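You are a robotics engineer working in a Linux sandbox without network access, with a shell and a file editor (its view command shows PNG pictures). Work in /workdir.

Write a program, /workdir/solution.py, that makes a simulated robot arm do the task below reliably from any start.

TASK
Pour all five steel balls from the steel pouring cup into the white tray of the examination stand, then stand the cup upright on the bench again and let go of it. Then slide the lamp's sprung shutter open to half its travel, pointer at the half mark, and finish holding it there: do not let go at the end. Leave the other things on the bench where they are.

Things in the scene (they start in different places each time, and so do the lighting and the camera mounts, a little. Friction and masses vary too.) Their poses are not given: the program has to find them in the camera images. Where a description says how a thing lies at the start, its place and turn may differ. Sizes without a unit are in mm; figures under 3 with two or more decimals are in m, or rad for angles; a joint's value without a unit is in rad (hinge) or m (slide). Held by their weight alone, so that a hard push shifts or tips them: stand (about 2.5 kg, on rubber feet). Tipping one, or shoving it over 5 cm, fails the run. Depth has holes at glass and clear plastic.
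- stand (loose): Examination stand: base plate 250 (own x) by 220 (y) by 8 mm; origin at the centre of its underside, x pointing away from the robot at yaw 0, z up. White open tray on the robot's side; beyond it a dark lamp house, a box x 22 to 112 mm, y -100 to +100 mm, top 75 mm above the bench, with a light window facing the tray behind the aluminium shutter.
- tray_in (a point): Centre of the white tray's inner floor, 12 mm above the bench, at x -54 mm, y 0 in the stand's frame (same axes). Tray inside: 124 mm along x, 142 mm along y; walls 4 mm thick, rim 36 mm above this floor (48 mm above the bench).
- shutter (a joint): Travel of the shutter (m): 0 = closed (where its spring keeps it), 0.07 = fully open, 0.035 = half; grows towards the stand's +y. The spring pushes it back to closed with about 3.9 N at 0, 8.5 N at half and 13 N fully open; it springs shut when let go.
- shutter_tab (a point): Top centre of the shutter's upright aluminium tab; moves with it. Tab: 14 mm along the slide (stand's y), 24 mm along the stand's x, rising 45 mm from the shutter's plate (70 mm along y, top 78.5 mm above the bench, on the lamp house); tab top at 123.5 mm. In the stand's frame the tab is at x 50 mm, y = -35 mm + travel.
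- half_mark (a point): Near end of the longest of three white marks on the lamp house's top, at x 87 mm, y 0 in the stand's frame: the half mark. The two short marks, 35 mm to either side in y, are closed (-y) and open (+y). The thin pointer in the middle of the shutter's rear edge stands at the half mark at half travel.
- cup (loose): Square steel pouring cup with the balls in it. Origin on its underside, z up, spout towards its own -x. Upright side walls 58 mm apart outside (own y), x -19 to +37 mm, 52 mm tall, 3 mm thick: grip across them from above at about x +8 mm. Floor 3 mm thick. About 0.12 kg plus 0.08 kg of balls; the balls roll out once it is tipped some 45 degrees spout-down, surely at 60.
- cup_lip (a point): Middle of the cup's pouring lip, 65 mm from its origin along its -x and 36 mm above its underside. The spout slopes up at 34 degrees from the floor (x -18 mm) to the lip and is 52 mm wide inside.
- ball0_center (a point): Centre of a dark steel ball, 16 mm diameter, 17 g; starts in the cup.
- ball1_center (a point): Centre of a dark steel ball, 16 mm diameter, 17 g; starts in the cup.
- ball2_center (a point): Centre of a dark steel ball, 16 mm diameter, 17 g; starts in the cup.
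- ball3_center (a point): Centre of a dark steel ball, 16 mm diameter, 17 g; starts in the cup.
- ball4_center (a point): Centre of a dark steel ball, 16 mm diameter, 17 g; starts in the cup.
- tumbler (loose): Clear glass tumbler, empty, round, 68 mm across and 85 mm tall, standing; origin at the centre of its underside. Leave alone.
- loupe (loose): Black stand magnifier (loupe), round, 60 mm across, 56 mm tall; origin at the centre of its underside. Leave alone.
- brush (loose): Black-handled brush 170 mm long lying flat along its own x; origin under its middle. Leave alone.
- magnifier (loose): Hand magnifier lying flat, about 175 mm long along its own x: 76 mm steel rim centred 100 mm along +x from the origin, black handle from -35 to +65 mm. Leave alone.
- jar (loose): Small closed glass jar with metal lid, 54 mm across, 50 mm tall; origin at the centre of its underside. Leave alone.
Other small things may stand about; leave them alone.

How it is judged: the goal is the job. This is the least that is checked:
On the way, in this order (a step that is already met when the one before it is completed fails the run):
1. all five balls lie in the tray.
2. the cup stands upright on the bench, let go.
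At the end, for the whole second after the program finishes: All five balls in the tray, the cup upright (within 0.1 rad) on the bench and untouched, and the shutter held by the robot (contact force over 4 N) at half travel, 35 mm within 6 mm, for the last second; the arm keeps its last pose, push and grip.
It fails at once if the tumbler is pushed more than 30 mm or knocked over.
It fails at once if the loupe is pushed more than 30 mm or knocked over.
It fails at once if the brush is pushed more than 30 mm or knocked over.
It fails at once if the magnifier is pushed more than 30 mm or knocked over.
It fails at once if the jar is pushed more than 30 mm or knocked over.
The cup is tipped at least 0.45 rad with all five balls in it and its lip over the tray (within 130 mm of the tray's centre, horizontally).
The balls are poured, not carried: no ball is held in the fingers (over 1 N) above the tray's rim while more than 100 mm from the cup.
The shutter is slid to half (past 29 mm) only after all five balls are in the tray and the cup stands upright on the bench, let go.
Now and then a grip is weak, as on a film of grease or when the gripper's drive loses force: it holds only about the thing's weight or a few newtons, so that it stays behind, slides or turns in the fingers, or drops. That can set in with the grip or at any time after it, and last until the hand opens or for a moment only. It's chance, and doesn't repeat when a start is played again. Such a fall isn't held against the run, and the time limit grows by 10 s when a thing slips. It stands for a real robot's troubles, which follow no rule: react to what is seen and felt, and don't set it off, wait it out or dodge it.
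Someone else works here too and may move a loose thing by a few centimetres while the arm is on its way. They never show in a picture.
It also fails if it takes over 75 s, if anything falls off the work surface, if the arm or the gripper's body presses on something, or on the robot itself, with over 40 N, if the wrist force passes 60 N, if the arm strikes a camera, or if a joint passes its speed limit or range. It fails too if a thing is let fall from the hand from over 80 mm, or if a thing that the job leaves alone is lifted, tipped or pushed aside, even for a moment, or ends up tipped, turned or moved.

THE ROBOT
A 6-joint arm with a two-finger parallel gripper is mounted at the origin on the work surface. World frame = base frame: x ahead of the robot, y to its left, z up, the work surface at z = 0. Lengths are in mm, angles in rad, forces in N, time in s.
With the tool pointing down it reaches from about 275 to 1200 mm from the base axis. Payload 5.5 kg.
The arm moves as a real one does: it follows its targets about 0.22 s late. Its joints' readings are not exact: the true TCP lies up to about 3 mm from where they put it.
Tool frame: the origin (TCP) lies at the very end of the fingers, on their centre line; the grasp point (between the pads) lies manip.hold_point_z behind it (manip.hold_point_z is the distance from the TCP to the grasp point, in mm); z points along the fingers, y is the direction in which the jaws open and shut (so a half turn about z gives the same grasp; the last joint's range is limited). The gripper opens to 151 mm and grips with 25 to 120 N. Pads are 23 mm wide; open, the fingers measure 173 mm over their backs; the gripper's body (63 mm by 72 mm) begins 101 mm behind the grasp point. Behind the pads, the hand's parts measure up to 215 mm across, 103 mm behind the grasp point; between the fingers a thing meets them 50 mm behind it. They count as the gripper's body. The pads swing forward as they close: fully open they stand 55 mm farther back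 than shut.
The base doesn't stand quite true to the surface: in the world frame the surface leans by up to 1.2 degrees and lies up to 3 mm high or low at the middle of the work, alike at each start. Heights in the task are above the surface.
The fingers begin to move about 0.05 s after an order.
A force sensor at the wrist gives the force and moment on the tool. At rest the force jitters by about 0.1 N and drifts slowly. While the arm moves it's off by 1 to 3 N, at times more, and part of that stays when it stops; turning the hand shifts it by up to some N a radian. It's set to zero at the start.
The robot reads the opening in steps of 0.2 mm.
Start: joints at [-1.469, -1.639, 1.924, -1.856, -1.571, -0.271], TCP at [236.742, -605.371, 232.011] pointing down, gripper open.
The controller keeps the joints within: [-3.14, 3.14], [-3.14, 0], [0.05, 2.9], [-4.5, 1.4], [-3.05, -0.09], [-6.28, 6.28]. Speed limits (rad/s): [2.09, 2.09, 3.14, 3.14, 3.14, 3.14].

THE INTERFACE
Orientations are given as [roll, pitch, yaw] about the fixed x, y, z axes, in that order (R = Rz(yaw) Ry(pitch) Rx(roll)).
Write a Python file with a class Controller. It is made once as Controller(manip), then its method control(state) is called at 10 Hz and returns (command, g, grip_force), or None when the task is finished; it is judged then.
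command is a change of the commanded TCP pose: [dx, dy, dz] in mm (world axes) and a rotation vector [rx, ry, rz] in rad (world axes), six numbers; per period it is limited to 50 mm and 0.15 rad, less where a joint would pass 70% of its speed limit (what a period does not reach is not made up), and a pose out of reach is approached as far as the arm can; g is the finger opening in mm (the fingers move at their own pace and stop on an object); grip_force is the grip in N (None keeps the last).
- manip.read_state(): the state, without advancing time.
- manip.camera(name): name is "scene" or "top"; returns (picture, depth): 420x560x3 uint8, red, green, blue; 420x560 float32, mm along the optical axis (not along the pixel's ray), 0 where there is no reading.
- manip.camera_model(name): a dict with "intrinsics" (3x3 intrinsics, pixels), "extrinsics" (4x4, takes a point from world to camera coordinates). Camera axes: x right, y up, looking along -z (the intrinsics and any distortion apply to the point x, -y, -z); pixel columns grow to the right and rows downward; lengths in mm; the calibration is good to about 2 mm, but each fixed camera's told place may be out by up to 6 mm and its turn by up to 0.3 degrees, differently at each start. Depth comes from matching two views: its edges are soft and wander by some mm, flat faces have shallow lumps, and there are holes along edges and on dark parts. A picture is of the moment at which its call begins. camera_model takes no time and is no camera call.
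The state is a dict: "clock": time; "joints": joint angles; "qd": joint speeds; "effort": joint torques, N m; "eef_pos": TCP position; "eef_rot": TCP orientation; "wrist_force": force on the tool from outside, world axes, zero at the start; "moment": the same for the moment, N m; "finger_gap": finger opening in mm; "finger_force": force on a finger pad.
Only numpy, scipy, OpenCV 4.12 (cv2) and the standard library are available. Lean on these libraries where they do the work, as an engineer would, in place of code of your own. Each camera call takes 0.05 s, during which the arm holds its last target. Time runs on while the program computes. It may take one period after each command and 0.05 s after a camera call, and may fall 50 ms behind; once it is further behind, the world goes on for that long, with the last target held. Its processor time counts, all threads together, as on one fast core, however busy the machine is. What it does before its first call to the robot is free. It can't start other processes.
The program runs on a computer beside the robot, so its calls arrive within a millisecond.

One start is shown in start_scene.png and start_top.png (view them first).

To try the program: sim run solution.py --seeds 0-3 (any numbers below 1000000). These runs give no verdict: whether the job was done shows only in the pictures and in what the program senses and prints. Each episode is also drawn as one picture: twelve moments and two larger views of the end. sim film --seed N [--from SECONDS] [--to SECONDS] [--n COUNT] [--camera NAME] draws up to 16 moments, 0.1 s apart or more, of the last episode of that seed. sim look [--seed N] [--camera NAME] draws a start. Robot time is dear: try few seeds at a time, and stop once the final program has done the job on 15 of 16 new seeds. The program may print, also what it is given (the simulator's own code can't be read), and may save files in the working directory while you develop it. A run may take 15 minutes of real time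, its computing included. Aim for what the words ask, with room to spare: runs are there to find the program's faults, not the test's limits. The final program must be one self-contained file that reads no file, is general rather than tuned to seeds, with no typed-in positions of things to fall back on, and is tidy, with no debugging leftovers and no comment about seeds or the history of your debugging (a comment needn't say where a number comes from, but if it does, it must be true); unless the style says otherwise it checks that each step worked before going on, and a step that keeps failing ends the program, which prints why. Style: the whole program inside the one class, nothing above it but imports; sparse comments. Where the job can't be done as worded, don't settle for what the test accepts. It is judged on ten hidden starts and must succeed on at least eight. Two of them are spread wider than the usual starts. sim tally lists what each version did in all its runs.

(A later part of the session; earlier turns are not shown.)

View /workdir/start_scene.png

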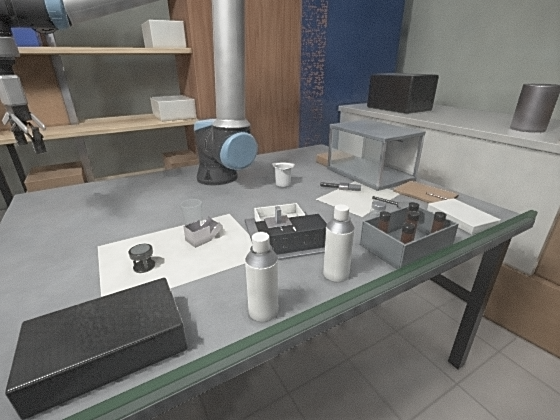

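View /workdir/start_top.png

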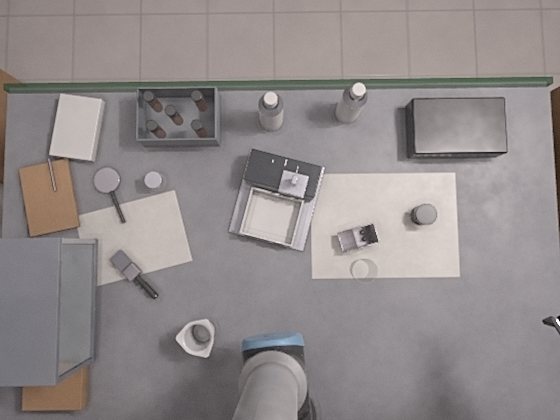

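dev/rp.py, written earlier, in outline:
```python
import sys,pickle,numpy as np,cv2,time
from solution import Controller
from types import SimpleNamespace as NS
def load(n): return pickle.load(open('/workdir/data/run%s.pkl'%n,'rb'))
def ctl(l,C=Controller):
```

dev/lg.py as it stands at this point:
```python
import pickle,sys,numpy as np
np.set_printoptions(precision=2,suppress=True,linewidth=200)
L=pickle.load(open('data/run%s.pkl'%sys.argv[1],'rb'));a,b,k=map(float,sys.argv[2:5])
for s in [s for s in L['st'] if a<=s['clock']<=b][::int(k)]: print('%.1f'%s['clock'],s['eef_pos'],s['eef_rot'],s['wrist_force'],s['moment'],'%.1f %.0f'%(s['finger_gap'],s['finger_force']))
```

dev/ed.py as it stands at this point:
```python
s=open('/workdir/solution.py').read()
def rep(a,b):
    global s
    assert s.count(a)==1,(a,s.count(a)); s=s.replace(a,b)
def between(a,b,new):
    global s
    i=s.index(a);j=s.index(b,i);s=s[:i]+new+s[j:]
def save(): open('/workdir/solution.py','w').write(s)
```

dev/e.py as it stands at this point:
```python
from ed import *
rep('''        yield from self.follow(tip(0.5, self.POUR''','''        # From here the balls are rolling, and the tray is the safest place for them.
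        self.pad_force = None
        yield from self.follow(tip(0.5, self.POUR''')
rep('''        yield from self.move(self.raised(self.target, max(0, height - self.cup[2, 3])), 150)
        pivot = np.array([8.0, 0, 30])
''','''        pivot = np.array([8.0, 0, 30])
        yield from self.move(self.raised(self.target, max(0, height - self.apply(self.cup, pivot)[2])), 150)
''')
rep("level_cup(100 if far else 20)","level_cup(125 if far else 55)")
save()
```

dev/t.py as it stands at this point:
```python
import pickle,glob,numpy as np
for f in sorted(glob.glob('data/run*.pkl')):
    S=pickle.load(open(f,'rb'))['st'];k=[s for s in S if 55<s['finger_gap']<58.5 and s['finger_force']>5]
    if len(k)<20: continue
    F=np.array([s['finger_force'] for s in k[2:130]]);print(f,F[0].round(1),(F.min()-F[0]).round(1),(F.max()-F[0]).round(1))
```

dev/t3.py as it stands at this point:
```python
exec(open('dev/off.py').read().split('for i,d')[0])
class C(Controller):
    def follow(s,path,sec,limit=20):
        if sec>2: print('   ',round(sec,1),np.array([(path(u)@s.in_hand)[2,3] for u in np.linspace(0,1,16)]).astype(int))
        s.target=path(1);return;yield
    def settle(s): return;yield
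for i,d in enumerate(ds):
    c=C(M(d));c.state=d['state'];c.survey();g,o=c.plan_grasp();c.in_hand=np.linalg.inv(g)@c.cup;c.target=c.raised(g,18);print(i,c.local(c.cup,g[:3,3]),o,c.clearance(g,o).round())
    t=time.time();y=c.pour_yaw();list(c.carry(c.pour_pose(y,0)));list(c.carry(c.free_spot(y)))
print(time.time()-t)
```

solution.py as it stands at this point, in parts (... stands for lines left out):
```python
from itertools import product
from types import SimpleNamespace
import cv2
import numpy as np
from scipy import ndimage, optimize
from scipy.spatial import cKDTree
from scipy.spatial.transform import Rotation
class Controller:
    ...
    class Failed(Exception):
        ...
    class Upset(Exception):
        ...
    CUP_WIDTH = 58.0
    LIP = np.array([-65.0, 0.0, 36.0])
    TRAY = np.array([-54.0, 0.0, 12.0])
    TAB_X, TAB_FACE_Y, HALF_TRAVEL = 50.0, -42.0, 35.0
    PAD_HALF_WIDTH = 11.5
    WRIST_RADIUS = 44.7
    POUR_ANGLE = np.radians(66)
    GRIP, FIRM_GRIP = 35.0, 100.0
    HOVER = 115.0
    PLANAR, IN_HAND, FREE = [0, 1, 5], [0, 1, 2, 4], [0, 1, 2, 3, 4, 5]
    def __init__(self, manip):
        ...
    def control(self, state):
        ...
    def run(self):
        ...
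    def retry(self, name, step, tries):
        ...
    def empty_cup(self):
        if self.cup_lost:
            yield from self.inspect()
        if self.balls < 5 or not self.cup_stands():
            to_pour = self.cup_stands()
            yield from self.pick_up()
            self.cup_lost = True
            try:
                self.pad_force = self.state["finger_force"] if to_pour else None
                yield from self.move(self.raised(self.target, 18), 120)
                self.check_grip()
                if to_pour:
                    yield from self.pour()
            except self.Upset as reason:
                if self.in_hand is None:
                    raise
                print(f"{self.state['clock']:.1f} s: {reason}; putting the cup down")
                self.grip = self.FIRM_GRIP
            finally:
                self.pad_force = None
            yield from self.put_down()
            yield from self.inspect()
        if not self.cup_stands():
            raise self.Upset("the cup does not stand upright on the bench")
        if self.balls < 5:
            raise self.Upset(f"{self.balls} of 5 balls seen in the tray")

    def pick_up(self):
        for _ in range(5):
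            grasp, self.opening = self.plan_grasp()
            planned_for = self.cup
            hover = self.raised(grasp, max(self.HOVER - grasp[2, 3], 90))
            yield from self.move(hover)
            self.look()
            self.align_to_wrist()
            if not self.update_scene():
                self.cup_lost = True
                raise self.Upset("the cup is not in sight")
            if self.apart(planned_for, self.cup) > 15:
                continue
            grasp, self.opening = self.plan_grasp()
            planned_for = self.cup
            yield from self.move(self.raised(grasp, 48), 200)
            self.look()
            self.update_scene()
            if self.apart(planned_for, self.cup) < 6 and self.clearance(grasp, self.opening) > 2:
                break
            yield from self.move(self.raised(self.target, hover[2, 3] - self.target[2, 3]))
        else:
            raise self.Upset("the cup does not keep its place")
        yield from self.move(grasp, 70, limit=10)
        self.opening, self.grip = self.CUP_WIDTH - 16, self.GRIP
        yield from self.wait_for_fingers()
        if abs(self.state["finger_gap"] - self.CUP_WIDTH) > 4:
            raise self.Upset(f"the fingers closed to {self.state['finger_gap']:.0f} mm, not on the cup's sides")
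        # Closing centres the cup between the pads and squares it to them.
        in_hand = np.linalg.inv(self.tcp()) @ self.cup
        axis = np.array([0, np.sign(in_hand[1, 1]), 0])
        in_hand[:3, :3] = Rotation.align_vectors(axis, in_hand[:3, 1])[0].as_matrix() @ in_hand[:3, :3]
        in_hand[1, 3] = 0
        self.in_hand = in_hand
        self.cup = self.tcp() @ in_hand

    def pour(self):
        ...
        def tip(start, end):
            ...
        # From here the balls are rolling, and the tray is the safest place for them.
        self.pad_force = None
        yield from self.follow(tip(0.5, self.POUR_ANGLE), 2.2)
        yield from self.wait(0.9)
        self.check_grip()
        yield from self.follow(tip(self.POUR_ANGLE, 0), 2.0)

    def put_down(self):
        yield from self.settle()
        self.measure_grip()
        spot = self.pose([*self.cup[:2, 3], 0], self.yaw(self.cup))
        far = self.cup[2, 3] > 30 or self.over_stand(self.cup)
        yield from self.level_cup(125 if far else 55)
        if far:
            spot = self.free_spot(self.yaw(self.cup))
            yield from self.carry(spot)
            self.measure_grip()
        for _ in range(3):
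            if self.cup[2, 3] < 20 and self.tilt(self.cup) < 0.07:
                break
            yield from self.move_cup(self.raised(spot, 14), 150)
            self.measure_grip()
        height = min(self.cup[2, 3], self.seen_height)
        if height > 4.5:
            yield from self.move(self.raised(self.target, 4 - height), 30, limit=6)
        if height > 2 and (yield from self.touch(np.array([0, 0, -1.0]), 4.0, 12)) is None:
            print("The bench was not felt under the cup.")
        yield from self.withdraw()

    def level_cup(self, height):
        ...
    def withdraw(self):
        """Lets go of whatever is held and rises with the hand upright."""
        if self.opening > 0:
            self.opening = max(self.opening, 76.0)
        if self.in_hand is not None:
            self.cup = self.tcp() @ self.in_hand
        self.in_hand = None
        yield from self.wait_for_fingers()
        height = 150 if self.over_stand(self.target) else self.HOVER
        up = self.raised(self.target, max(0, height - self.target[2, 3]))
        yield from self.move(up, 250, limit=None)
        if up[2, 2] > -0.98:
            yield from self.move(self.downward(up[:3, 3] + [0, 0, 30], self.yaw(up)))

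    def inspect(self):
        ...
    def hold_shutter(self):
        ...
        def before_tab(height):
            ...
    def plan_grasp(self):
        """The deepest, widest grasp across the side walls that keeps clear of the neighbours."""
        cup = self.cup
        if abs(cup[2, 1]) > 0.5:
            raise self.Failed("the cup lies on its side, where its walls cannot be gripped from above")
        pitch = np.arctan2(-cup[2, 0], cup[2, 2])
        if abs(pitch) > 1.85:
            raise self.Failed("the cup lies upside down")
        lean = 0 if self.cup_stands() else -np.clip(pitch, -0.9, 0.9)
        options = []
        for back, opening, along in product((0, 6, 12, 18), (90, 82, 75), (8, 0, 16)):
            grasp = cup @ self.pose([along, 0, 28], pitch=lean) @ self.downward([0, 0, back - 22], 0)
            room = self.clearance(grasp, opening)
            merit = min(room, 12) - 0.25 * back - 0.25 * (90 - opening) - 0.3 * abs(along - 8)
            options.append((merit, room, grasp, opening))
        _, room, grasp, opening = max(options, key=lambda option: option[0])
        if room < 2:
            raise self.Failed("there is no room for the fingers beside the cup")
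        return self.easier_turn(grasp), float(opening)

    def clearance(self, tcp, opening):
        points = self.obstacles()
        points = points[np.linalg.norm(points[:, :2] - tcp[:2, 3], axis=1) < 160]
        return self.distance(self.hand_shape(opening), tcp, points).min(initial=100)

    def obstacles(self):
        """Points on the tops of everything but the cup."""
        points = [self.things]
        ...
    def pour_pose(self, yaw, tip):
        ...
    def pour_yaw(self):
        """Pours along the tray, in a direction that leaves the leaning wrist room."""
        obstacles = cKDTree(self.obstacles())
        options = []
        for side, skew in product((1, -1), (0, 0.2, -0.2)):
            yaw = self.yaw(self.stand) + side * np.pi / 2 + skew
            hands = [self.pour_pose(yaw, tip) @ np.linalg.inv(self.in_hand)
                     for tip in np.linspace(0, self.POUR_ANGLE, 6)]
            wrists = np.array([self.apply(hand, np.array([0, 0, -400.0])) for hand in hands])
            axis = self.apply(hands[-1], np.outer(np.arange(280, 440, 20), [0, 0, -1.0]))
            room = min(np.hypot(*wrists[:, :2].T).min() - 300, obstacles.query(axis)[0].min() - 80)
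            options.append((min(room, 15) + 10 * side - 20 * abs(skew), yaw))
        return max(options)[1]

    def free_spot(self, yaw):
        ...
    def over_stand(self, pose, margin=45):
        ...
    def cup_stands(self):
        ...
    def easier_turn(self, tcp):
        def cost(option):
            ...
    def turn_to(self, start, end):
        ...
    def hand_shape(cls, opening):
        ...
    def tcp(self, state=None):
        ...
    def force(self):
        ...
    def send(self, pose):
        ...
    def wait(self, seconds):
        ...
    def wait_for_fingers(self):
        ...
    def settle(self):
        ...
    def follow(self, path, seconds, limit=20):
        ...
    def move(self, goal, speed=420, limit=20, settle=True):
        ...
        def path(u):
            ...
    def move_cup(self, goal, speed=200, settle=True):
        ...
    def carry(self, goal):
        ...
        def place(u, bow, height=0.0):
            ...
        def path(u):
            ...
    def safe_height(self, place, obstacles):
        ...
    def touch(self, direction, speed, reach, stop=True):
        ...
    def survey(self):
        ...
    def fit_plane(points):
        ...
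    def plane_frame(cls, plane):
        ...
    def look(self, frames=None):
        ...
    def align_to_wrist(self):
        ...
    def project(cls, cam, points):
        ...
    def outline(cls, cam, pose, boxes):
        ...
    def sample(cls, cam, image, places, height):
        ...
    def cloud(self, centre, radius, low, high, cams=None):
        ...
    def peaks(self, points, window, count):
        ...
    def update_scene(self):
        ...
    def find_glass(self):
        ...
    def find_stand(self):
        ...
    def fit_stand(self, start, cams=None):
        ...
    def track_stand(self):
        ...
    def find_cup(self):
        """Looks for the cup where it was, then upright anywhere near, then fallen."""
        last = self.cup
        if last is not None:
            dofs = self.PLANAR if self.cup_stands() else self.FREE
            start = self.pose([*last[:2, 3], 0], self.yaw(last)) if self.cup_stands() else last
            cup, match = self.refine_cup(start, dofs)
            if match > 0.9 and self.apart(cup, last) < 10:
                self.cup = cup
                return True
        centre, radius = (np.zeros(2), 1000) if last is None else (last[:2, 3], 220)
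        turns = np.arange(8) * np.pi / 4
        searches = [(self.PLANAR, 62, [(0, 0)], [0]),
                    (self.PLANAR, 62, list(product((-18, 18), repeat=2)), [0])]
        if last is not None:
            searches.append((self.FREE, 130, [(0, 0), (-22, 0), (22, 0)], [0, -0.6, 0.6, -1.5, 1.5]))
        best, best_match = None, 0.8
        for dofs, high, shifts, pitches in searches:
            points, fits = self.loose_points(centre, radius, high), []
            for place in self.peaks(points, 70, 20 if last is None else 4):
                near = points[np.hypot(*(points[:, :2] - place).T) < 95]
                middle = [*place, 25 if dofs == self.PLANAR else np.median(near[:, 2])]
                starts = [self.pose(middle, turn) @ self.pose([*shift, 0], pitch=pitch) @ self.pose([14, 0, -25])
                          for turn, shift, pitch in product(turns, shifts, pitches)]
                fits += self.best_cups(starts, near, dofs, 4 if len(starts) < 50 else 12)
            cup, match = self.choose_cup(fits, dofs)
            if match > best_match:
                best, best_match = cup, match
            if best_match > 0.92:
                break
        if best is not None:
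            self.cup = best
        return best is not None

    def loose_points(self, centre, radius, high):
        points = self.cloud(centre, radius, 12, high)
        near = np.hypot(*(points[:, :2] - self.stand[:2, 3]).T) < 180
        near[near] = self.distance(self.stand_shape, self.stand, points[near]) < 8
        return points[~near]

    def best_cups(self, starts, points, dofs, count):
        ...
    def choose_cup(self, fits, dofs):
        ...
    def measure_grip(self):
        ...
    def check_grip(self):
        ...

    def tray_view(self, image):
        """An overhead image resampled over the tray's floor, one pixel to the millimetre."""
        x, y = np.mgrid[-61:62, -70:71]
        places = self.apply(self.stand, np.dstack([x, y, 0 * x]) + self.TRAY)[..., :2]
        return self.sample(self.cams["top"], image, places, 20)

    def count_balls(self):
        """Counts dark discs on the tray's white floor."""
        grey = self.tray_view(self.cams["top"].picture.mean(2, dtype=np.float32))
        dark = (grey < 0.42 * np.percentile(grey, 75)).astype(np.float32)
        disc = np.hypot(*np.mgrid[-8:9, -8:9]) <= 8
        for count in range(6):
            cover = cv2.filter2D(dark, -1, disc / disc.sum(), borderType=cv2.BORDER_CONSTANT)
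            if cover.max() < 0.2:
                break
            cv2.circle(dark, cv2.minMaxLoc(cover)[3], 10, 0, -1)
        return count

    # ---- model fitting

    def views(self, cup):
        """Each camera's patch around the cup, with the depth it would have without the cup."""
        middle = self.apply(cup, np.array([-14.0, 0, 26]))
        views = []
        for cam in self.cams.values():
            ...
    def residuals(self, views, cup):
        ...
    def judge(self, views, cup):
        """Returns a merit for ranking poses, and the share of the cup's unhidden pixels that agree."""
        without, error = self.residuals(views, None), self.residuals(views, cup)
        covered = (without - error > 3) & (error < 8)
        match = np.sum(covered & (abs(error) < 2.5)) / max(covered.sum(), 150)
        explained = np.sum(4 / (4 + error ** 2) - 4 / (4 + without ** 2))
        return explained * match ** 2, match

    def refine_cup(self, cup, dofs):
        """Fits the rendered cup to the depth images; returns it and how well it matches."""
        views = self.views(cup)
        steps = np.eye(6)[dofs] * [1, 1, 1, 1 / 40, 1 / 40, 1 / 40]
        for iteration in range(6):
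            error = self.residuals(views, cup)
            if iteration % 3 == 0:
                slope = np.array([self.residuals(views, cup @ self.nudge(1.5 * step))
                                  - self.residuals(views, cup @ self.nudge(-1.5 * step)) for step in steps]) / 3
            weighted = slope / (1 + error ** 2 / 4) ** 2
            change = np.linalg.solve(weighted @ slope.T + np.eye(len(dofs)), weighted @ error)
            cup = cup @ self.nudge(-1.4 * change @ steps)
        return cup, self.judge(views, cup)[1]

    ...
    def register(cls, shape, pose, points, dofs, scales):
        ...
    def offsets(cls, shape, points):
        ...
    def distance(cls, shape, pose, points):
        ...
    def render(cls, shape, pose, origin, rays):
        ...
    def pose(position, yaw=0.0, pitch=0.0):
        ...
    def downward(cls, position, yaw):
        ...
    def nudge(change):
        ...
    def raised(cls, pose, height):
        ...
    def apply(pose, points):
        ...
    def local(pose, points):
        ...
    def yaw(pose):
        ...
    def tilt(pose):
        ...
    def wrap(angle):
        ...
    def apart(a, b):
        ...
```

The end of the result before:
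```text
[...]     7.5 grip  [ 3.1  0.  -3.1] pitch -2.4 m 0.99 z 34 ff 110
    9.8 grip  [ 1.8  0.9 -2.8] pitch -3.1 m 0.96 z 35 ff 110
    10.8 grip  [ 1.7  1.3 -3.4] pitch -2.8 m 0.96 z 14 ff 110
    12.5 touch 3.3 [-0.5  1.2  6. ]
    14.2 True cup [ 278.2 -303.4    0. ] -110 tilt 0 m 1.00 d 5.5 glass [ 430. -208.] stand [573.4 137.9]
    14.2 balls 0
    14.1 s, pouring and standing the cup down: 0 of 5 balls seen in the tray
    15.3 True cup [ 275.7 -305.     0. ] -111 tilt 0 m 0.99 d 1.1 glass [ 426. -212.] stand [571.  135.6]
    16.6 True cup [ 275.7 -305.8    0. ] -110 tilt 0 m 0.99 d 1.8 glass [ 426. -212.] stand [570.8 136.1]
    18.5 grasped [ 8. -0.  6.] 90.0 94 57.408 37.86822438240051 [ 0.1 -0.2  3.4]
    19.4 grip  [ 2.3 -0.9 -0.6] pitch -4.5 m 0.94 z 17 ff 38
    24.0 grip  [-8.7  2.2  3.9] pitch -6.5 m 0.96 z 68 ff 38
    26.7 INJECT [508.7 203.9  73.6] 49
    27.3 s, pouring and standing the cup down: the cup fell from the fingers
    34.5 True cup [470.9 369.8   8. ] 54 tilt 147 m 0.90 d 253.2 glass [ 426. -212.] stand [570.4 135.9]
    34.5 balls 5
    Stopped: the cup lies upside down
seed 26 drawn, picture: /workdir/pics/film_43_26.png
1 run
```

```bash
cd /workdir; cat > dev/t.py <<'E'
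from rp import *
rows=[];big=[]
for n,t in(('48996',20),('16916',27),('16916',30),('64887',22),('5667',33)):
    l=[l for l in load(n)['looks'] if l['state']['clock']>t][0];c=ctl(l);r=c.update_scene();print(n,l['state']['clock'],r,c.local(c.stand,c.cup[:3,3]),np.degrees(c.yaw(c.cup)-c.yaw(c.stand)),c.cup[2,:3]*57)
    rows.append(panel(c,c.cup));t=c.cams['top'];u,v=np.round(c.project(t,c.stand[:3,3])).astype(int)
    big.append(cv2.resize(t.picture[v-60:v+80,u-90:u+70,::-1],(352,308)))
cv2.imwrite('pics/a.png',np.vstack(rows+[np.hstack(big)]))
E
python3 dev/t.py; sim film --seed 26 --from 26.6 --to 29 --n 12 --camera scene; python3 dev/lg.py 5667 18 25 4
```

View /workdir/pics/a.png

```text
48996 20.3083 True [-42.6  34.3  11.2] 90.49982947610154 [-0.6 -0.8 57. ]
16916 27.6417 True [-54.6   7.4  25.2] 92.71328430565133 [31.9 -0.9 47.2]
16916 30.2917 False [-55.7   7.8  25.9] 95.21129974778589 [32.8  0.8 46.6]
64887 22.275 True [ -19.4 -192.6    0. ] 108.46708908002654 [ 0.  0. 57.]
5667 33.3333 True [-69.7 241.5   7.3] 51.722368219107885 [-30.5   8.8 -47.4]
picture: /workdir/pics/part_3_26.png
18.0 [ 272.86 -312.4     7.2 ] [ 3.14 -0.   -1.94] [ 0.19  0.05 -0.35] [ 0.01 -0.   -0.  ] 90.0 0
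18.4 [ 272.96 -312.79    6.94] [ 3.14 -0.   -1.94] [-0.13 -0.02  2.07] [-0.08  0.07  0.01] 57.4 38
18.8 [ 272.82 -312.13   12.95] [ 3.14 -0.   -1.94] [ 0.19 -0.23 -2.79] [-0.03 -0.02 -0.01] 57.4 38
19.2 [ 272.92 -312.27   23.99] [ 3.14 -0.   -1.94] [ 0.14  0.15 -2.39] [-0.02 -0.01  0.  ] 57.4 38
19.7 [ 272.88 -312.02   31.87] [ 3.14 -0.   -1.94] [ 0.1  -0.02 -3.89] [-0.03 -0.01  0.  ] 57.4 38
20.1 [ 273.33 -312.53   74.6 ] [ 3.14 -0.   -1.94] [ 0.34  0.18 -1.21] [-0.05  0.   -0.  ] 57.4 38
20.5 [ 278.45 -299.95   93.38] [ 3.14 -0.   -2.  ] [-0.24 -0.9  -2.4 ] [-0.1   0.04 -0.01] 57.4 38
20.9 [ 297.38 -256.48  110.36] [ 3.14 -0.01 -2.23] [ 0.05 -1.57 -1.78] [-0.09  0.04 -0.  ] 57.4 38
21.3 [ 327.49 -187.    111.16] [ 3.14 -0.01 -2.59] [-0.04  0.8  -2.1 ] [-0.05  0.04  0.  ] 57.4 38
21.7 [ 365.6  -102.26   78.34] [-3.14 -0.01 -3.02] [ 0.31 -0.25 -1.65] [ 0.    0.05 -0.  ] 57.4 38
22.1 [406.1  -10.78  65.08] [-3.14 -0.    2.8 ] [ 0.45  0.49 -2.2 ] [ 0.03  0.03 -0.01] 57.4 38
22.5 [446.25  75.5   73.11] [-3.14 -0.    2.36] [-0.82 -0.01 -2.15] [ 0.08  0.02 -0.01] 57.4 38
22.9 [480.13 146.58  72.97] [-3.14 -0.    2.  ] [ 0.77 -0.36 -3.44] [ 0.11  0.01 -0.  ] 57.4 38
23.3 [502.28 192.42  72.54] [-3.14  0.    1.76] [ 0.05 -0.27 -2.24] [ 0.13 -0.02  0.  ] 57.4 38
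23.7 [508.85 206.1   72.35] [-3.14  0.    1.69] [ 0.16 -0.11 -2.35] [ 0.06 -0.   -0.01] 57.4 38
24.2 [509.23 206.83  72.36] [-3.14  0.    1.68] [-0.04 -0.04 -2.19] [0.04 0.01 0.  ] 57.4 38
24.6 [508.84 208.28  72.55] [-3.13 -0.05  1.68] [-0.18  0.44 -1.91] [-0.08 -0.01 -0.  ] 57.4 38
```

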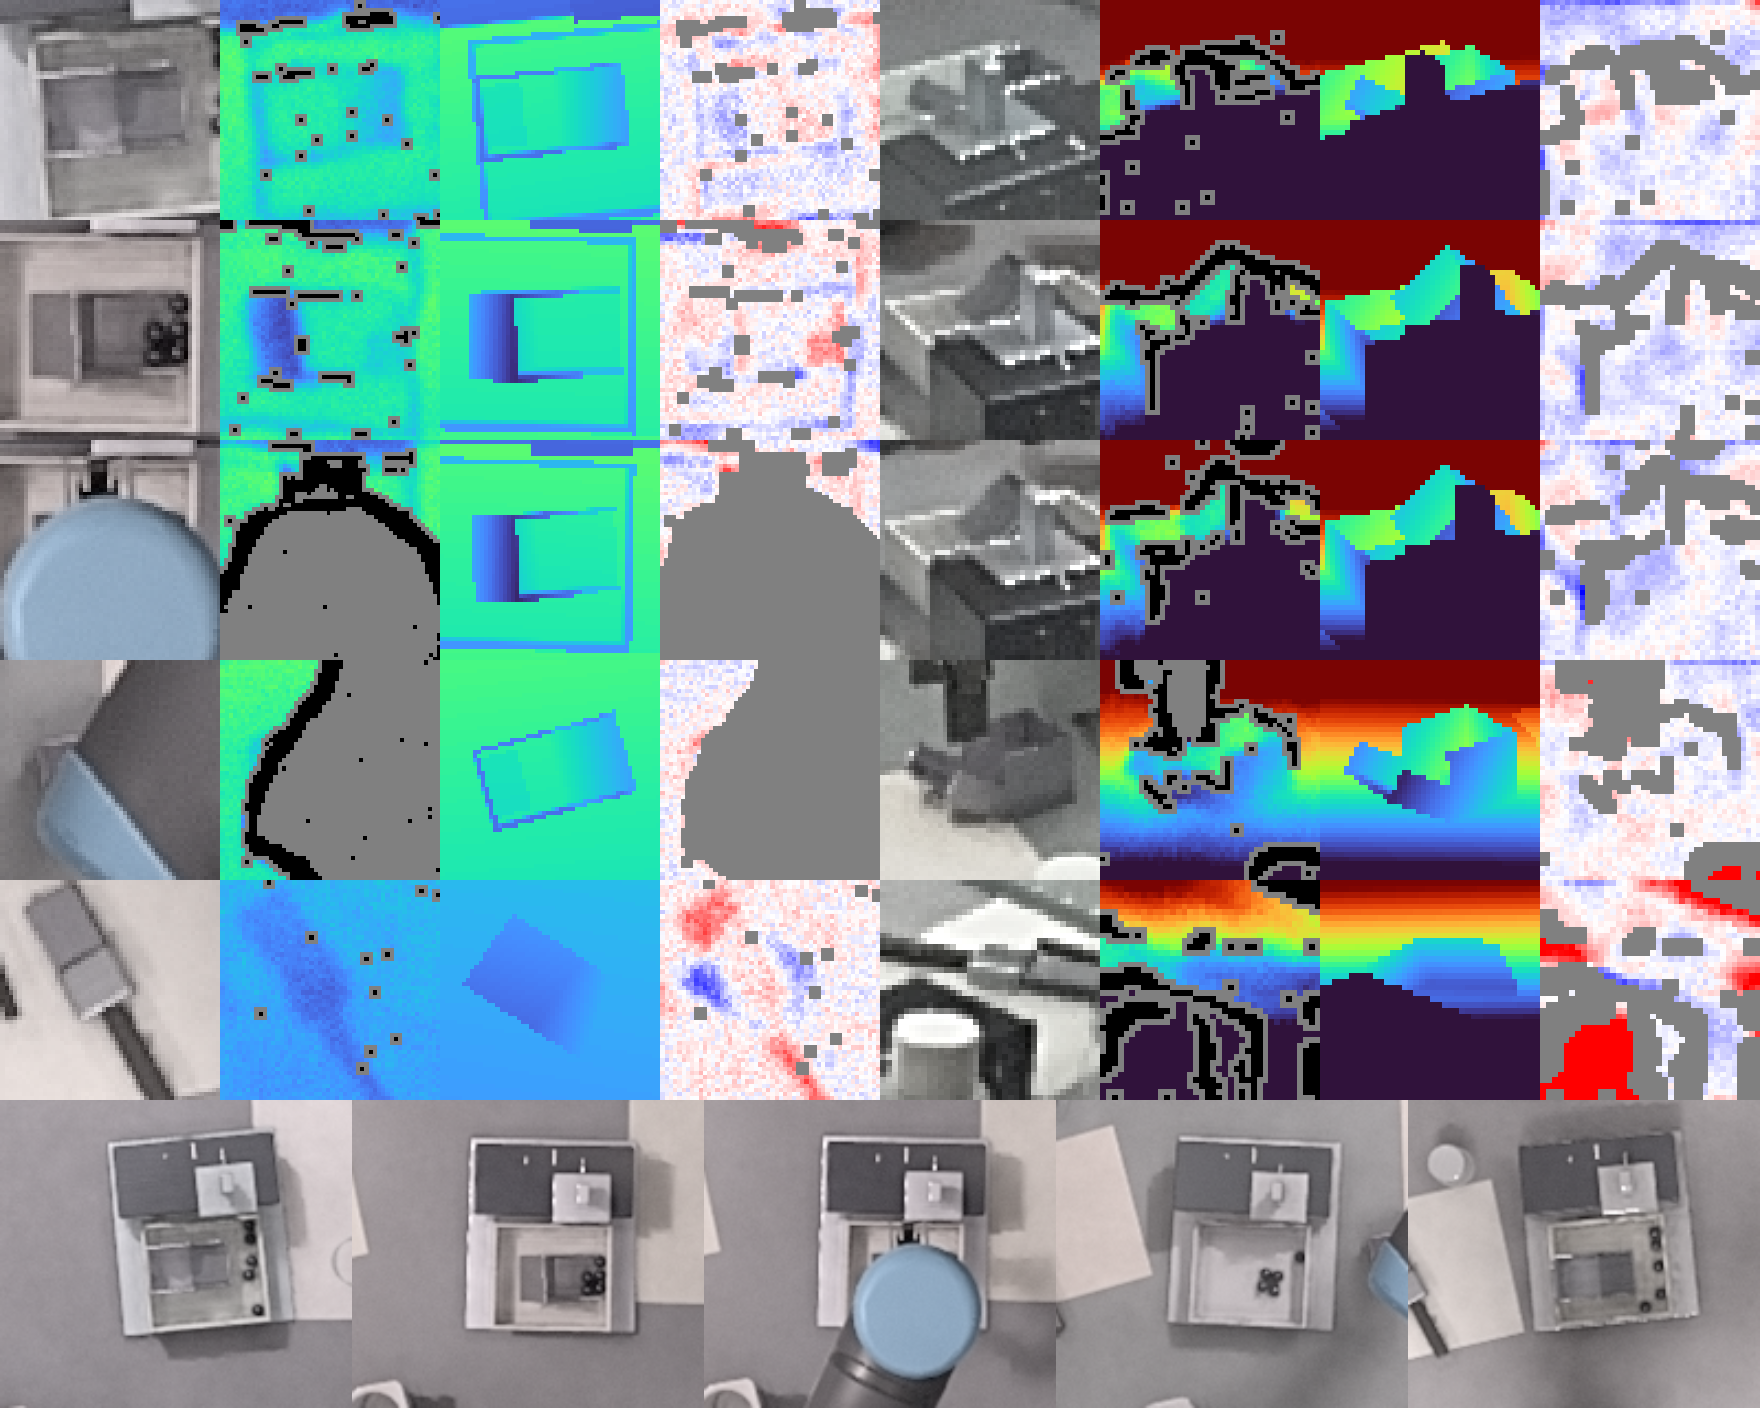

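```bash
cd /workdir; cat > dev/balls.py <<'E'
from rp import *
import glob,os
G=[]
for f in sorted(glob.glob('data/run*.pkl')):
    for l in pickle.load(open(f,'rb'))['looks']:
        if 'count' in l:
            c=ctl(l);c.stand=l['count'][1];g=c.tray_view(c.cams['top'].picture.mean(2,dtype='f4'));G.append((f[8:-4],g,c.count_balls()))
pickle.dump(G,open('data/trays.pk','wb'))
ims=[]
for n,g,k in G:
    im=cv2.resize(cv2.cvtColor(g.astype('u1'),8),None,fx=1.5,fy=1.5);cv2.putText(im,'%s:%d'%(n,k),(60,14),0,.5,(0,0,255));ims.append(im)
while len(ims)%8:ims.append(ims[0]*0)
cv2.imwrite('pics/a.png',np.vstack([np.hstack(ims[i:i+8]) for i in range(0,len(ims),8)]))
E
python3 dev/balls.py
```

View /workdir/pics/a.png

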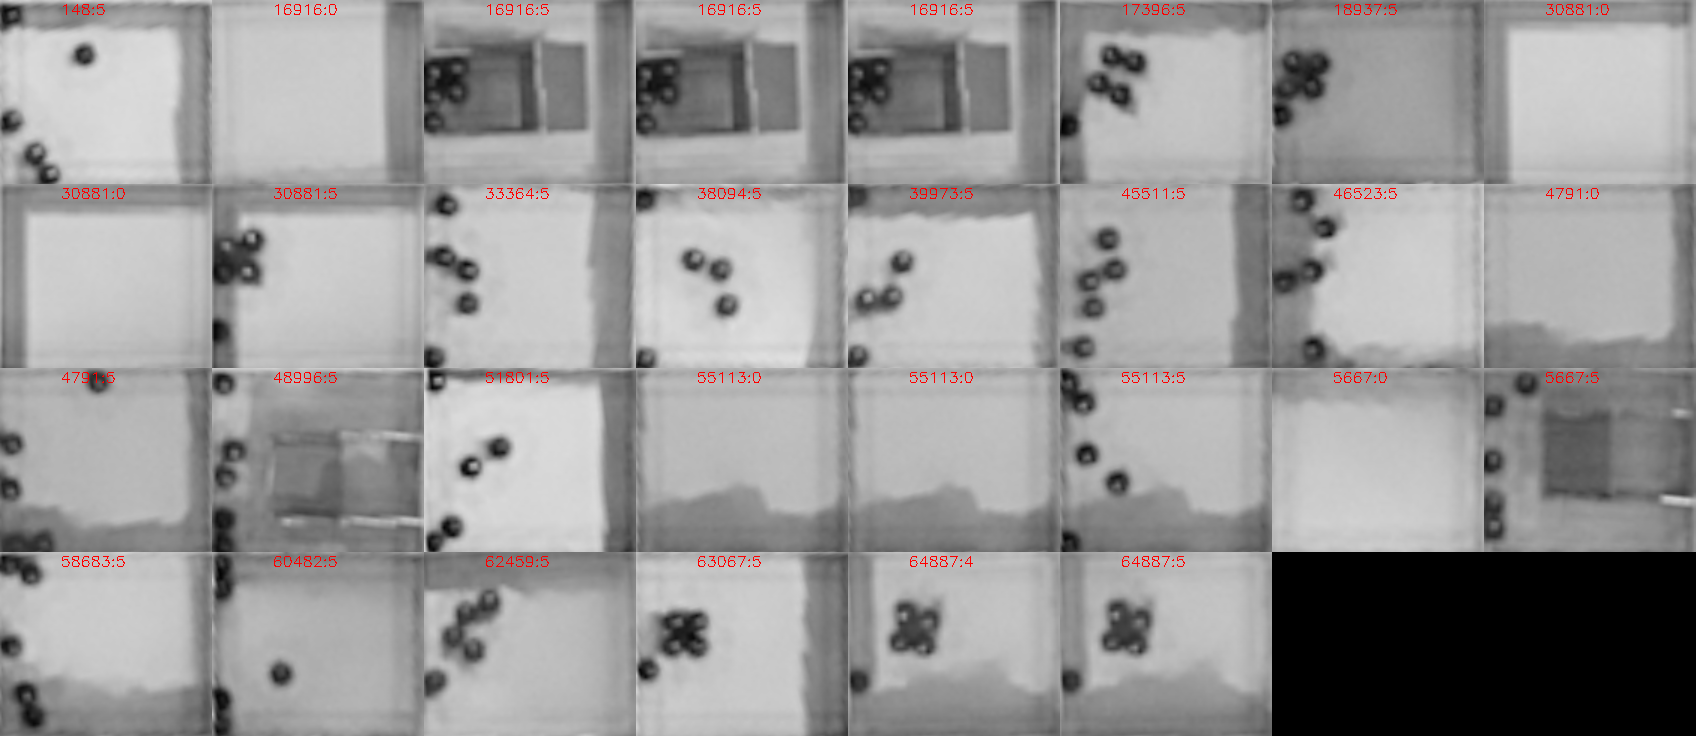

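```bash
cd /workdir; cat > dev/t.py <<'E'
import pickle,numpy as np,cv2
from scipy import ndimage
G=[g for g in pickle.load(open('data/trays.pk','rb')) if g[0]!='16916']
def count(grey,th,w,er,mn):
    dark=(grey<th*np.percentile(grey,75)).astype('f4');R=np.hypot(*np.mgrid[-12:13,-12:13]);disc=((R<=8)&(R>2))*1.;ring=((R>9.5)&(R<12))*1.
    o=[]
    for n in range(9):
        cover=cv2.filter2D(dark,-1,disc/disc.sum(),borderType=0)
        sc=cover-w*cv2.filter2D(dark,-1,ring/ring.sum(),borderType=0)
        p=cv2.minMaxLoc(sc)[3];o.append(cover[p[::-1]]);cv2.circle(dark,p,er,0,-1)
    return o
for th in(.38,.42,.46,.5):
  for w in(0,.6,1):
    for er in(9,10,11):
        O=np.array([count(g,th,w,er,0) for n,g,k in G if k]);Z=max(count(g,th,w,er,0)[0] for n,g,k in G if not k)
        print(th,w,er,'5th',np.sort(O[:,:5].min(1))[:3].round(2),'6th',np.sort(O[:,5])[-3:].round(2),'empty',round(Z,2))
E
python3 dev/t.py
```

```text
0.38 0 9 5th [0.15 0.16 0.17] 6th [0.27 0.3  0.35] empty 0.0
0.38 0 10 5th [0.12 0.12 0.17] 6th [0.22 0.27 0.3 ] empty 0.0
0.38 0 11 5th [0.09 0.11 0.17] 6th [0.16 0.19 0.3 ] empty 0.0
0.38 0.6 9 5th [0.16 0.17 0.17] 6th [0.23 0.26 0.3 ] empty 0.0
0.38 0.6 10 5th [0.14 0.14 0.17] 6th [0.17 0.18 0.3 ] empty 0.0
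0.38 0.6 11 5th [0.11 0.11 0.16] 6th [0.14 0.14 0.3 ] empty 0.0
0.38 1 9 5th [0.16 0.16 0.17] 6th [0.23 0.26 0.3 ] empty 0.0
0.38 1 10 5th [0.14 0.15 0.17] 6th [0.17 0.18 0.3 ] empty 0.0
0.38 1 11 5th [0.11 0.12 0.16] 6th [0.13 0.15 0.3 ] empty 0.0
0.42 0 9 5th [0.25 0.27 0.28] 6th [0.34 0.48 0.52] empty 0.01
0.42 0 10 5th [0.2  0.22 0.27] 6th [0.27 0.44 0.47] empty 0.01
0.42 0 11 5th [0.16 0.18 0.26] 6th [0.22 0.41 0.42] empty 0.01
0.42 0.6 9 5th [0.25 0.26 0.27] 6th [0.28 0.28 0.5 ] empty 0.01
0.42 0.6 10 5th [0.2  0.21 0.26] 6th [0.2  0.23 0.44] empty 0.01
0.42 0.6 11 5th [0.16 0.18 0.26] 6th [0.17 0.18 0.41] empty 0.01
0.42 1 9 5th [0.24 0.25 0.27] 6th [0.26 0.28 0.49] empty 0.01
0.42 1 10 5th [0.2  0.2  0.27] 6th [0.2  0.26 0.49] empty 0.01
0.42 1 11 5th [0.16 0.16 0.27] 6th [0.17 0.26 0.41] empty 0.01
0.46 0 9 5th [0.29 0.35 0.35] 6th [0.4  0.5  0.61] empty 0.1
0.46 0 10 5th [0.23 0.23 0.3 ] 6th [0.36 0.45 0.55] empty 0.1
0.46 0 11 5th [0.18 0.18 0.26] 6th [0.36 0.42 0.52] empty 0.1
0.46 0.6 9 5th [0.33 0.35 0.35] 6th [0.33 0.35 0.5 ] empty 0.1
0.46 0.6 10 5th [0.27 0.29 0.32] 6th [0.29 0.35 0.45] empty 0.1
0.46 0.6 11 5th [0.23 0.26 0.26] 6th [0.27 0.35 0.42] empty 0.1
0.46 1 9 5th [0.33 0.35 0.35] 6th [0.34 0.35 0.5 ] empty 0.1
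0.46 1 10 5th [0.26 0.28 0.35] 6th [0.27 0.35 0.45] empty 0.1
0.46 1 11 5th [0.24 0.26 0.34] 6th [0.27 0.35 0.42] empty 0.1
0.5 0 9 5th [0.43 0.44 0.45] 6th [0.46 0.53 0.57] empty 0.27
0.5 0 10 5th [0.37 0.39 0.4 ] 6th [0.42 0.46 0.52] empty 0.27
0.5 0 11 5th [0.33 0.34 0.34] 6th [0.36 0.46 0.52] empty 0.27
0.5 0.6 9 5th [0.42 0.44 0.46] 6th [0.46 0.55 0.57] empty 0.26
0.5 0.6 10 5th [0.33 0.38 0.42] 6th [0.46 0.47 0.52] empty 0.26
0.5 0.6 11 5th [0.28 0.34 0.39] 6th [0.39 0.46 0.47] empty 0.26
0.5 1 9 5th [0.44 0.45 0.46] 6th [0.46 0.54 0.57] empty 0.26
0.5 1 10 5th [0.39 0.39 0.42] 6th [0.46 0.54 0.55] empty 0.26
0.5 1 11 5th [0.34 0.38 0.41] 6th [0.42 0.46 0.51] empty 0.26
```

```bash
cd /workdir; cat > dev/t.py <<'E'
import pickle,numpy as np,cv2
G=[g for g in pickle.load(open('data/trays.pk','rb')) if g[0]!='16916']
def count(grey,lo,hi,r0,r1,w,er):
    dark=np.clip((hi-grey/np.percentile(grey,75))/(hi-lo),0,1).astype('f4');R=np.hypot(*np.mgrid[-12:13,-12:13]);disc=((R<=r1)&(R>=r0))*1.;ring=((R>9)&(R<11.5))*1.
    sc=cv2.filter2D(dark,-1,disc/disc.sum()-w*ring/ring.sum(),borderType=0);o=[]
    for n in range(7):
        _,m,_,p=cv2.minMaxLoc(sc);o.append(m);cv2.circle(sc,p,er,0,-1)
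    return o
import itertools
res=[]
for p in itertools.product((.25,.35),(.5,.6,.7,.8),(0,3,4),(6,7),(.4,.7,1),(10,12,13)):
    O=np.array([count(g,*p) for n,g,k in G if k]);Z=max(count(g,*p)[0] for n,g,k in G if not k)
    a=np.sort(O[:,4])[:3];b=np.sort(O[:,5])[-3:];res.append((round((a[:2].mean()-max(b[-2:].mean(),Z))/np.median(O[:,2]),2),p,a.round(2),b.round(2),round(Z,2)))
for r in sorted(res,key=lambda r:-r[0])[:14]:print(r)
E
python3 dev/t.py
```

```text
(np.float64(-0.02), (0.35, 0.7, 4, 7, 0.4, 12), array([0.59, 0.61, 0.62]), array([0.49, 0.55, 0.68]), 0.41)
(np.float64(-0.03), (0.35, 0.7, 4, 6, 0.4, 12), array([0.6 , 0.62, 0.63]), array([0.56, 0.57, 0.7 ]), 0.44)
(np.float64(-0.03), (0.35, 0.7, 4, 7, 0.4, 13), array([0.59, 0.6 , 0.62]), array([0.48, 0.55, 0.68]), 0.41)
(np.float64(-0.03), (0.35, 0.8, 4, 7, 0.4, 13), array([0.63, 0.64, 0.64]), array([0.55, 0.61, 0.7 ]), 0.5)
(np.float64(-0.04), (0.35, 0.7, 3, 7, 0.4, 13), array([0.58, 0.58, 0.59]), array([0.47, 0.53, 0.68]), 0.42)
(np.float64(-0.05), (0.25, 0.8, 4, 7, 0.4, 12), array([0.51, 0.52, 0.54]), array([0.45, 0.5 , 0.6 ]), 0.41)
(np.float64(-0.05), (0.25, 0.8, 4, 7, 0.4, 13), array([0.51, 0.52, 0.53]), array([0.45, 0.5 , 0.6 ]), 0.41)
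(np.float64(-0.05), (0.35, 0.7, 4, 6, 0.4, 13), array([0.59, 0.61, 0.62]), array([0.54, 0.57, 0.7 ]), 0.44)
(np.float64(-0.05), (0.35, 0.8, 3, 7, 0.4, 13), array([0.61, 0.62, 0.64]), array([0.54, 0.59, 0.71]), 0.5)
(np.float64(-0.05), (0.35, 0.8, 4, 6, 0.4, 13), array([0.63, 0.64, 0.64]), array([0.59, 0.62, 0.73]), 0.52)
(np.float64(-0.06), (0.25, 0.7, 4, 6, 0.4, 12), array([0.47, 0.49, 0.51]), array([0.45, 0.46, 0.58]), 0.34)
(np.float64(-0.06), (0.35, 0.5, 4, 7, 0.4, 12), array([0.38, 0.4 , 0.41]), array([0.33, 0.33, 0.53]), 0.07)
(np.float64(-0.06), (0.35, 0.6, 4, 6, 0.4, 12), array([0.52, 0.53, 0.56]), array([0.44, 0.49, 0.66]), 0.29)
(np.float64(-0.06), (0.35, 0.6, 4, 7, 0.7, 12), array([0.43, 0.44, 0.49]), array([0.33, 0.41, 0.55]), 0.24)
```

```bash
cd /workdir; cat > dev/e.py <<'E'
from ed import *
between("    def count_balls(self):","    # ---- model fitting",'''    def count_balls(self):
        """Counts the balls on the tray's white floor, where each shows as a dark ring round a highlight."""
        grey = self.tray_view(self.cams["top"].picture.mean(2, dtype=np.float32))
        dark = np.clip(2 - grey / (0.35 * np.percentile(grey, 75)), 0, 1).astype(np.float32)
        radii = np.hypot(*np.mgrid[-12:13, -12:13])
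        ball, around = (radii >= 4) & (radii <= 7), (radii > 9) & (radii < 11.5)
        score = cv2.filter2D(dark, -1, ball / ball.sum() - 0.4 * around / around.sum(), borderType=cv2.BORDER_CONSTANT)
        count = 0
        while count < 5 and score.max() > 0.46:
            cv2.circle(score, cv2.minMaxLoc(score)[3], 12, 0, -1)
            count += 1
        return count

''')
rep('''        match = np.sum(covered & (abs(error) < 2.5)) / max(covered.sum(), 150)
''','''        match = np.sum(covered & (abs(error) < 2.5)) / max(covered.sum(), 120)
        if self.apply(cup, np.array(list(product((-19, 37), (-29, 29), (0, 52)))))[:, 2].min() < -10:
            return 0.0, 0.0
''')
rep('''    def refine_cup(self''','''    def cup_hidden(self, cup):
        """Whether too little of the cup's place is in sight to tell, with nothing speaking against it."""
        views = self.views(cup)
        without, error = self.residuals(views, None), self.residuals(views, cup)
        covered = (without - error > 3) & (error < 8)
        return covered.sum() < 150 and np.sum(error[covered] < -2.5) < 20

    def refine_cup(self''')
rep('''        if last is not None:
            dofs =''','''        if last is not None:
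            if not self.cup_lost and self.cup_hidden(last):
                return True
            dofs =''')
rep('''            for place in self.peaks(points, 70, 20 if last is None else 4):
                near = points[np.hypot(*(points[:, :2] - place).T) < 95]
''','''            places = list(self.peaks(points, 70, 20 if last is None else 4))
            if dofs == self.FREE and self.over_stand(last):
                places += [self.apply(self.stand, self.TRAY + [0, y, 0])[:2] for y in (-20, 30)]
            for place in places:
                near = points[np.hypot(*(points[:, :2] - place).T) < 95]
                if len(near) < 30:
                    continue
''')
rep("self.stand, points[near]) < 8","self.stand, points[near]) < 6")
rep("product((0, 6, 12, 18), (90, 82, 75), (8, 0, 16))","product((0, 6, 12, 18, 25), (90, 82, 75, 69), (8, 0, 16))")
rep("- 0.25 * back - 0.25 * (90 - opening)","- 0.3 * back - 0.25 * (90 - opening)")
rep('''        options = []
        for back,''','''        obstacles, options = self.obstacles(), []
        for back,''')
rep("room = self.clearance(grasp, opening)","room = self.clearance(grasp, opening, obstacles)")
rep("self.clearance(grasp, self.opening) > 2","self.clearance(grasp, self.opening, self.obstacles()) > 1")
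rep('''    def clearance(self, tcp, opening):
        points = self.obstacles()
''','''    def clearance(self, tcp, opening, points):
''')
rep("max(self.opening, 76.0)","max(self.opening, 70.0)")
rep('''        far = self.cup[2, 3] > 30 or self.over_stand(self.cup)
''','''        moved = np.linalg.norm(spot[:2, 3] - origin[:2, 3]) > 15
        far = self.over_stand(spot, 0) or (moved and self.safe_height(spot, self.obstacles()) > 35)
''')
rep("    def put_down(self):\n",'    def put_down(self, origin):\n        """Stands the cup where it is if there is room, else on a free spot."""\n')
rep("yield from self.put_down()","yield from self.put_down(origin)")
rep("            self.cup_lost = True\n            try:","            origin, self.cup_lost = self.cup, True\n            try:")
save()
E
python3 dev/e.py; sed -i 's/s.clearance(g,o)/s.clearance(g,o,s.obstacles())/' dev/wrap.txt; sed -i 's/c.clearance(g,o)/c.clearance(g,o,c.obstacles())/' dev/off.py dev/t3.py
cat > dev/t.py <<'E'
from rp import *
rows=[]
for n,t in(('48996',20),('16916',27),('16916',30),('64887',22),('5667',33)):
    l=[l for l in load(n)['looks'] if l['state']['clock']>t][0];c=ctl(l);c.cup_lost=t!=30;t0=time.time();r=c.update_scene();print(n,r,round(time.time()-t0,2),c.local(c.stand,c.cup[:3,3]),np.degrees(c.yaw(c.cup)-c.yaw(c.stand)),c.cup[2,:3]*57,c.judge(c.views(c.cup),c.cup),c.count_balls())
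    try:g,o=c.plan_grasp();print('   ',c.local(c.cup,g[:3,3]),g[2,3],o,c.clearance(g,o,c.obstacles()))
    except Exception as e:print(e)
    rows.append(panel(c,c.cup))
cv2.imwrite('pics/a.png',np.vstack(rows))
E
export OMP_NUM_THREADS=1; python3 dev/t.py; python3 dev/t3.py | grep -v '^  '; python3 dev/balls.py; python3 -c "
import pickle;print([(n,k) for n,g,k in pickle.load(open('data/trays.pk','rb')) if k!=5])"
```

```text
48996 True 0.9 [-44.2  35.3  10.1] 92.22657748426134 [-1.9  0.2 57. ] (np.float64(334.7682465569089), np.float64(0.9869706840390879)) 5
there is no room for the fingers beside the cup
16916 True 1.17 [-55.4   7.7  23.6] 92.83923585957542 [29.3 -0.7 48.9] (np.float64(302.72852333342286), np.float64(0.9087719298245615)) 5
    [-3.3 -0.   9.1] 29.742305789624954 75.0 11.847200874242183
16916 True 0.04 [-55.7   7.8  25.9] 95.21129974778589 [32.8  0.8 46.6] (np.float64(7.94462622583572), np.float64(0.44166666666666665)) 4
    [-4.7  0.  10. ] 31.43049342786363 75.0 12.109455463917387
64887 True 0.11 [ -19.4 -192.6    0. ] 108.55843857598941 [ 0.  0. 57.] (np.float64(316.0356334092248), np.float64(1.0)) 5
    [ 8. -0.  6.] 6.0 90.0 39.386043697885135
5667 True 1.31 [-60.3  30.4   7.8] 89.03463257376768 [-4.4  2.  56.8] (np.float64(369.13009936342365), np.float64(0.9969788519637462)) 5
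    [9.7 0.  6.1] 13.053629289504169 75.0 8.627049482136298
0 [ 8. -0.  6.] 90.0 16.0
1 [ 8.  0. 12.] 90.0 11.0
2 [8. 0. 6.] 90.0 16.0
3 [8. 0. 6.] 90.0 24.0
4 [ 8. -0.  6.] 90.0 100.0
5 [ 8. -0.  6.] 90.0 36.0
6 [8. 0. 6.] 90.0 21.0
7 [8. 0. 6.] 90.0 13.0
8 [ 8. -0.  6.] 90.0 100.0
9 [ 8.  0. 31.] 90.0 10.0
10 [ 8. -0.  6.] 90.0 27.0
11 [8. 0. 6.] 90.0 100.0
0.08240723609924316
[('16916', 0), ('30881', 0), ('30881', 0), ('4791', 0), ('55113', 0), ('55113', 0), ('5667', 0)]
```

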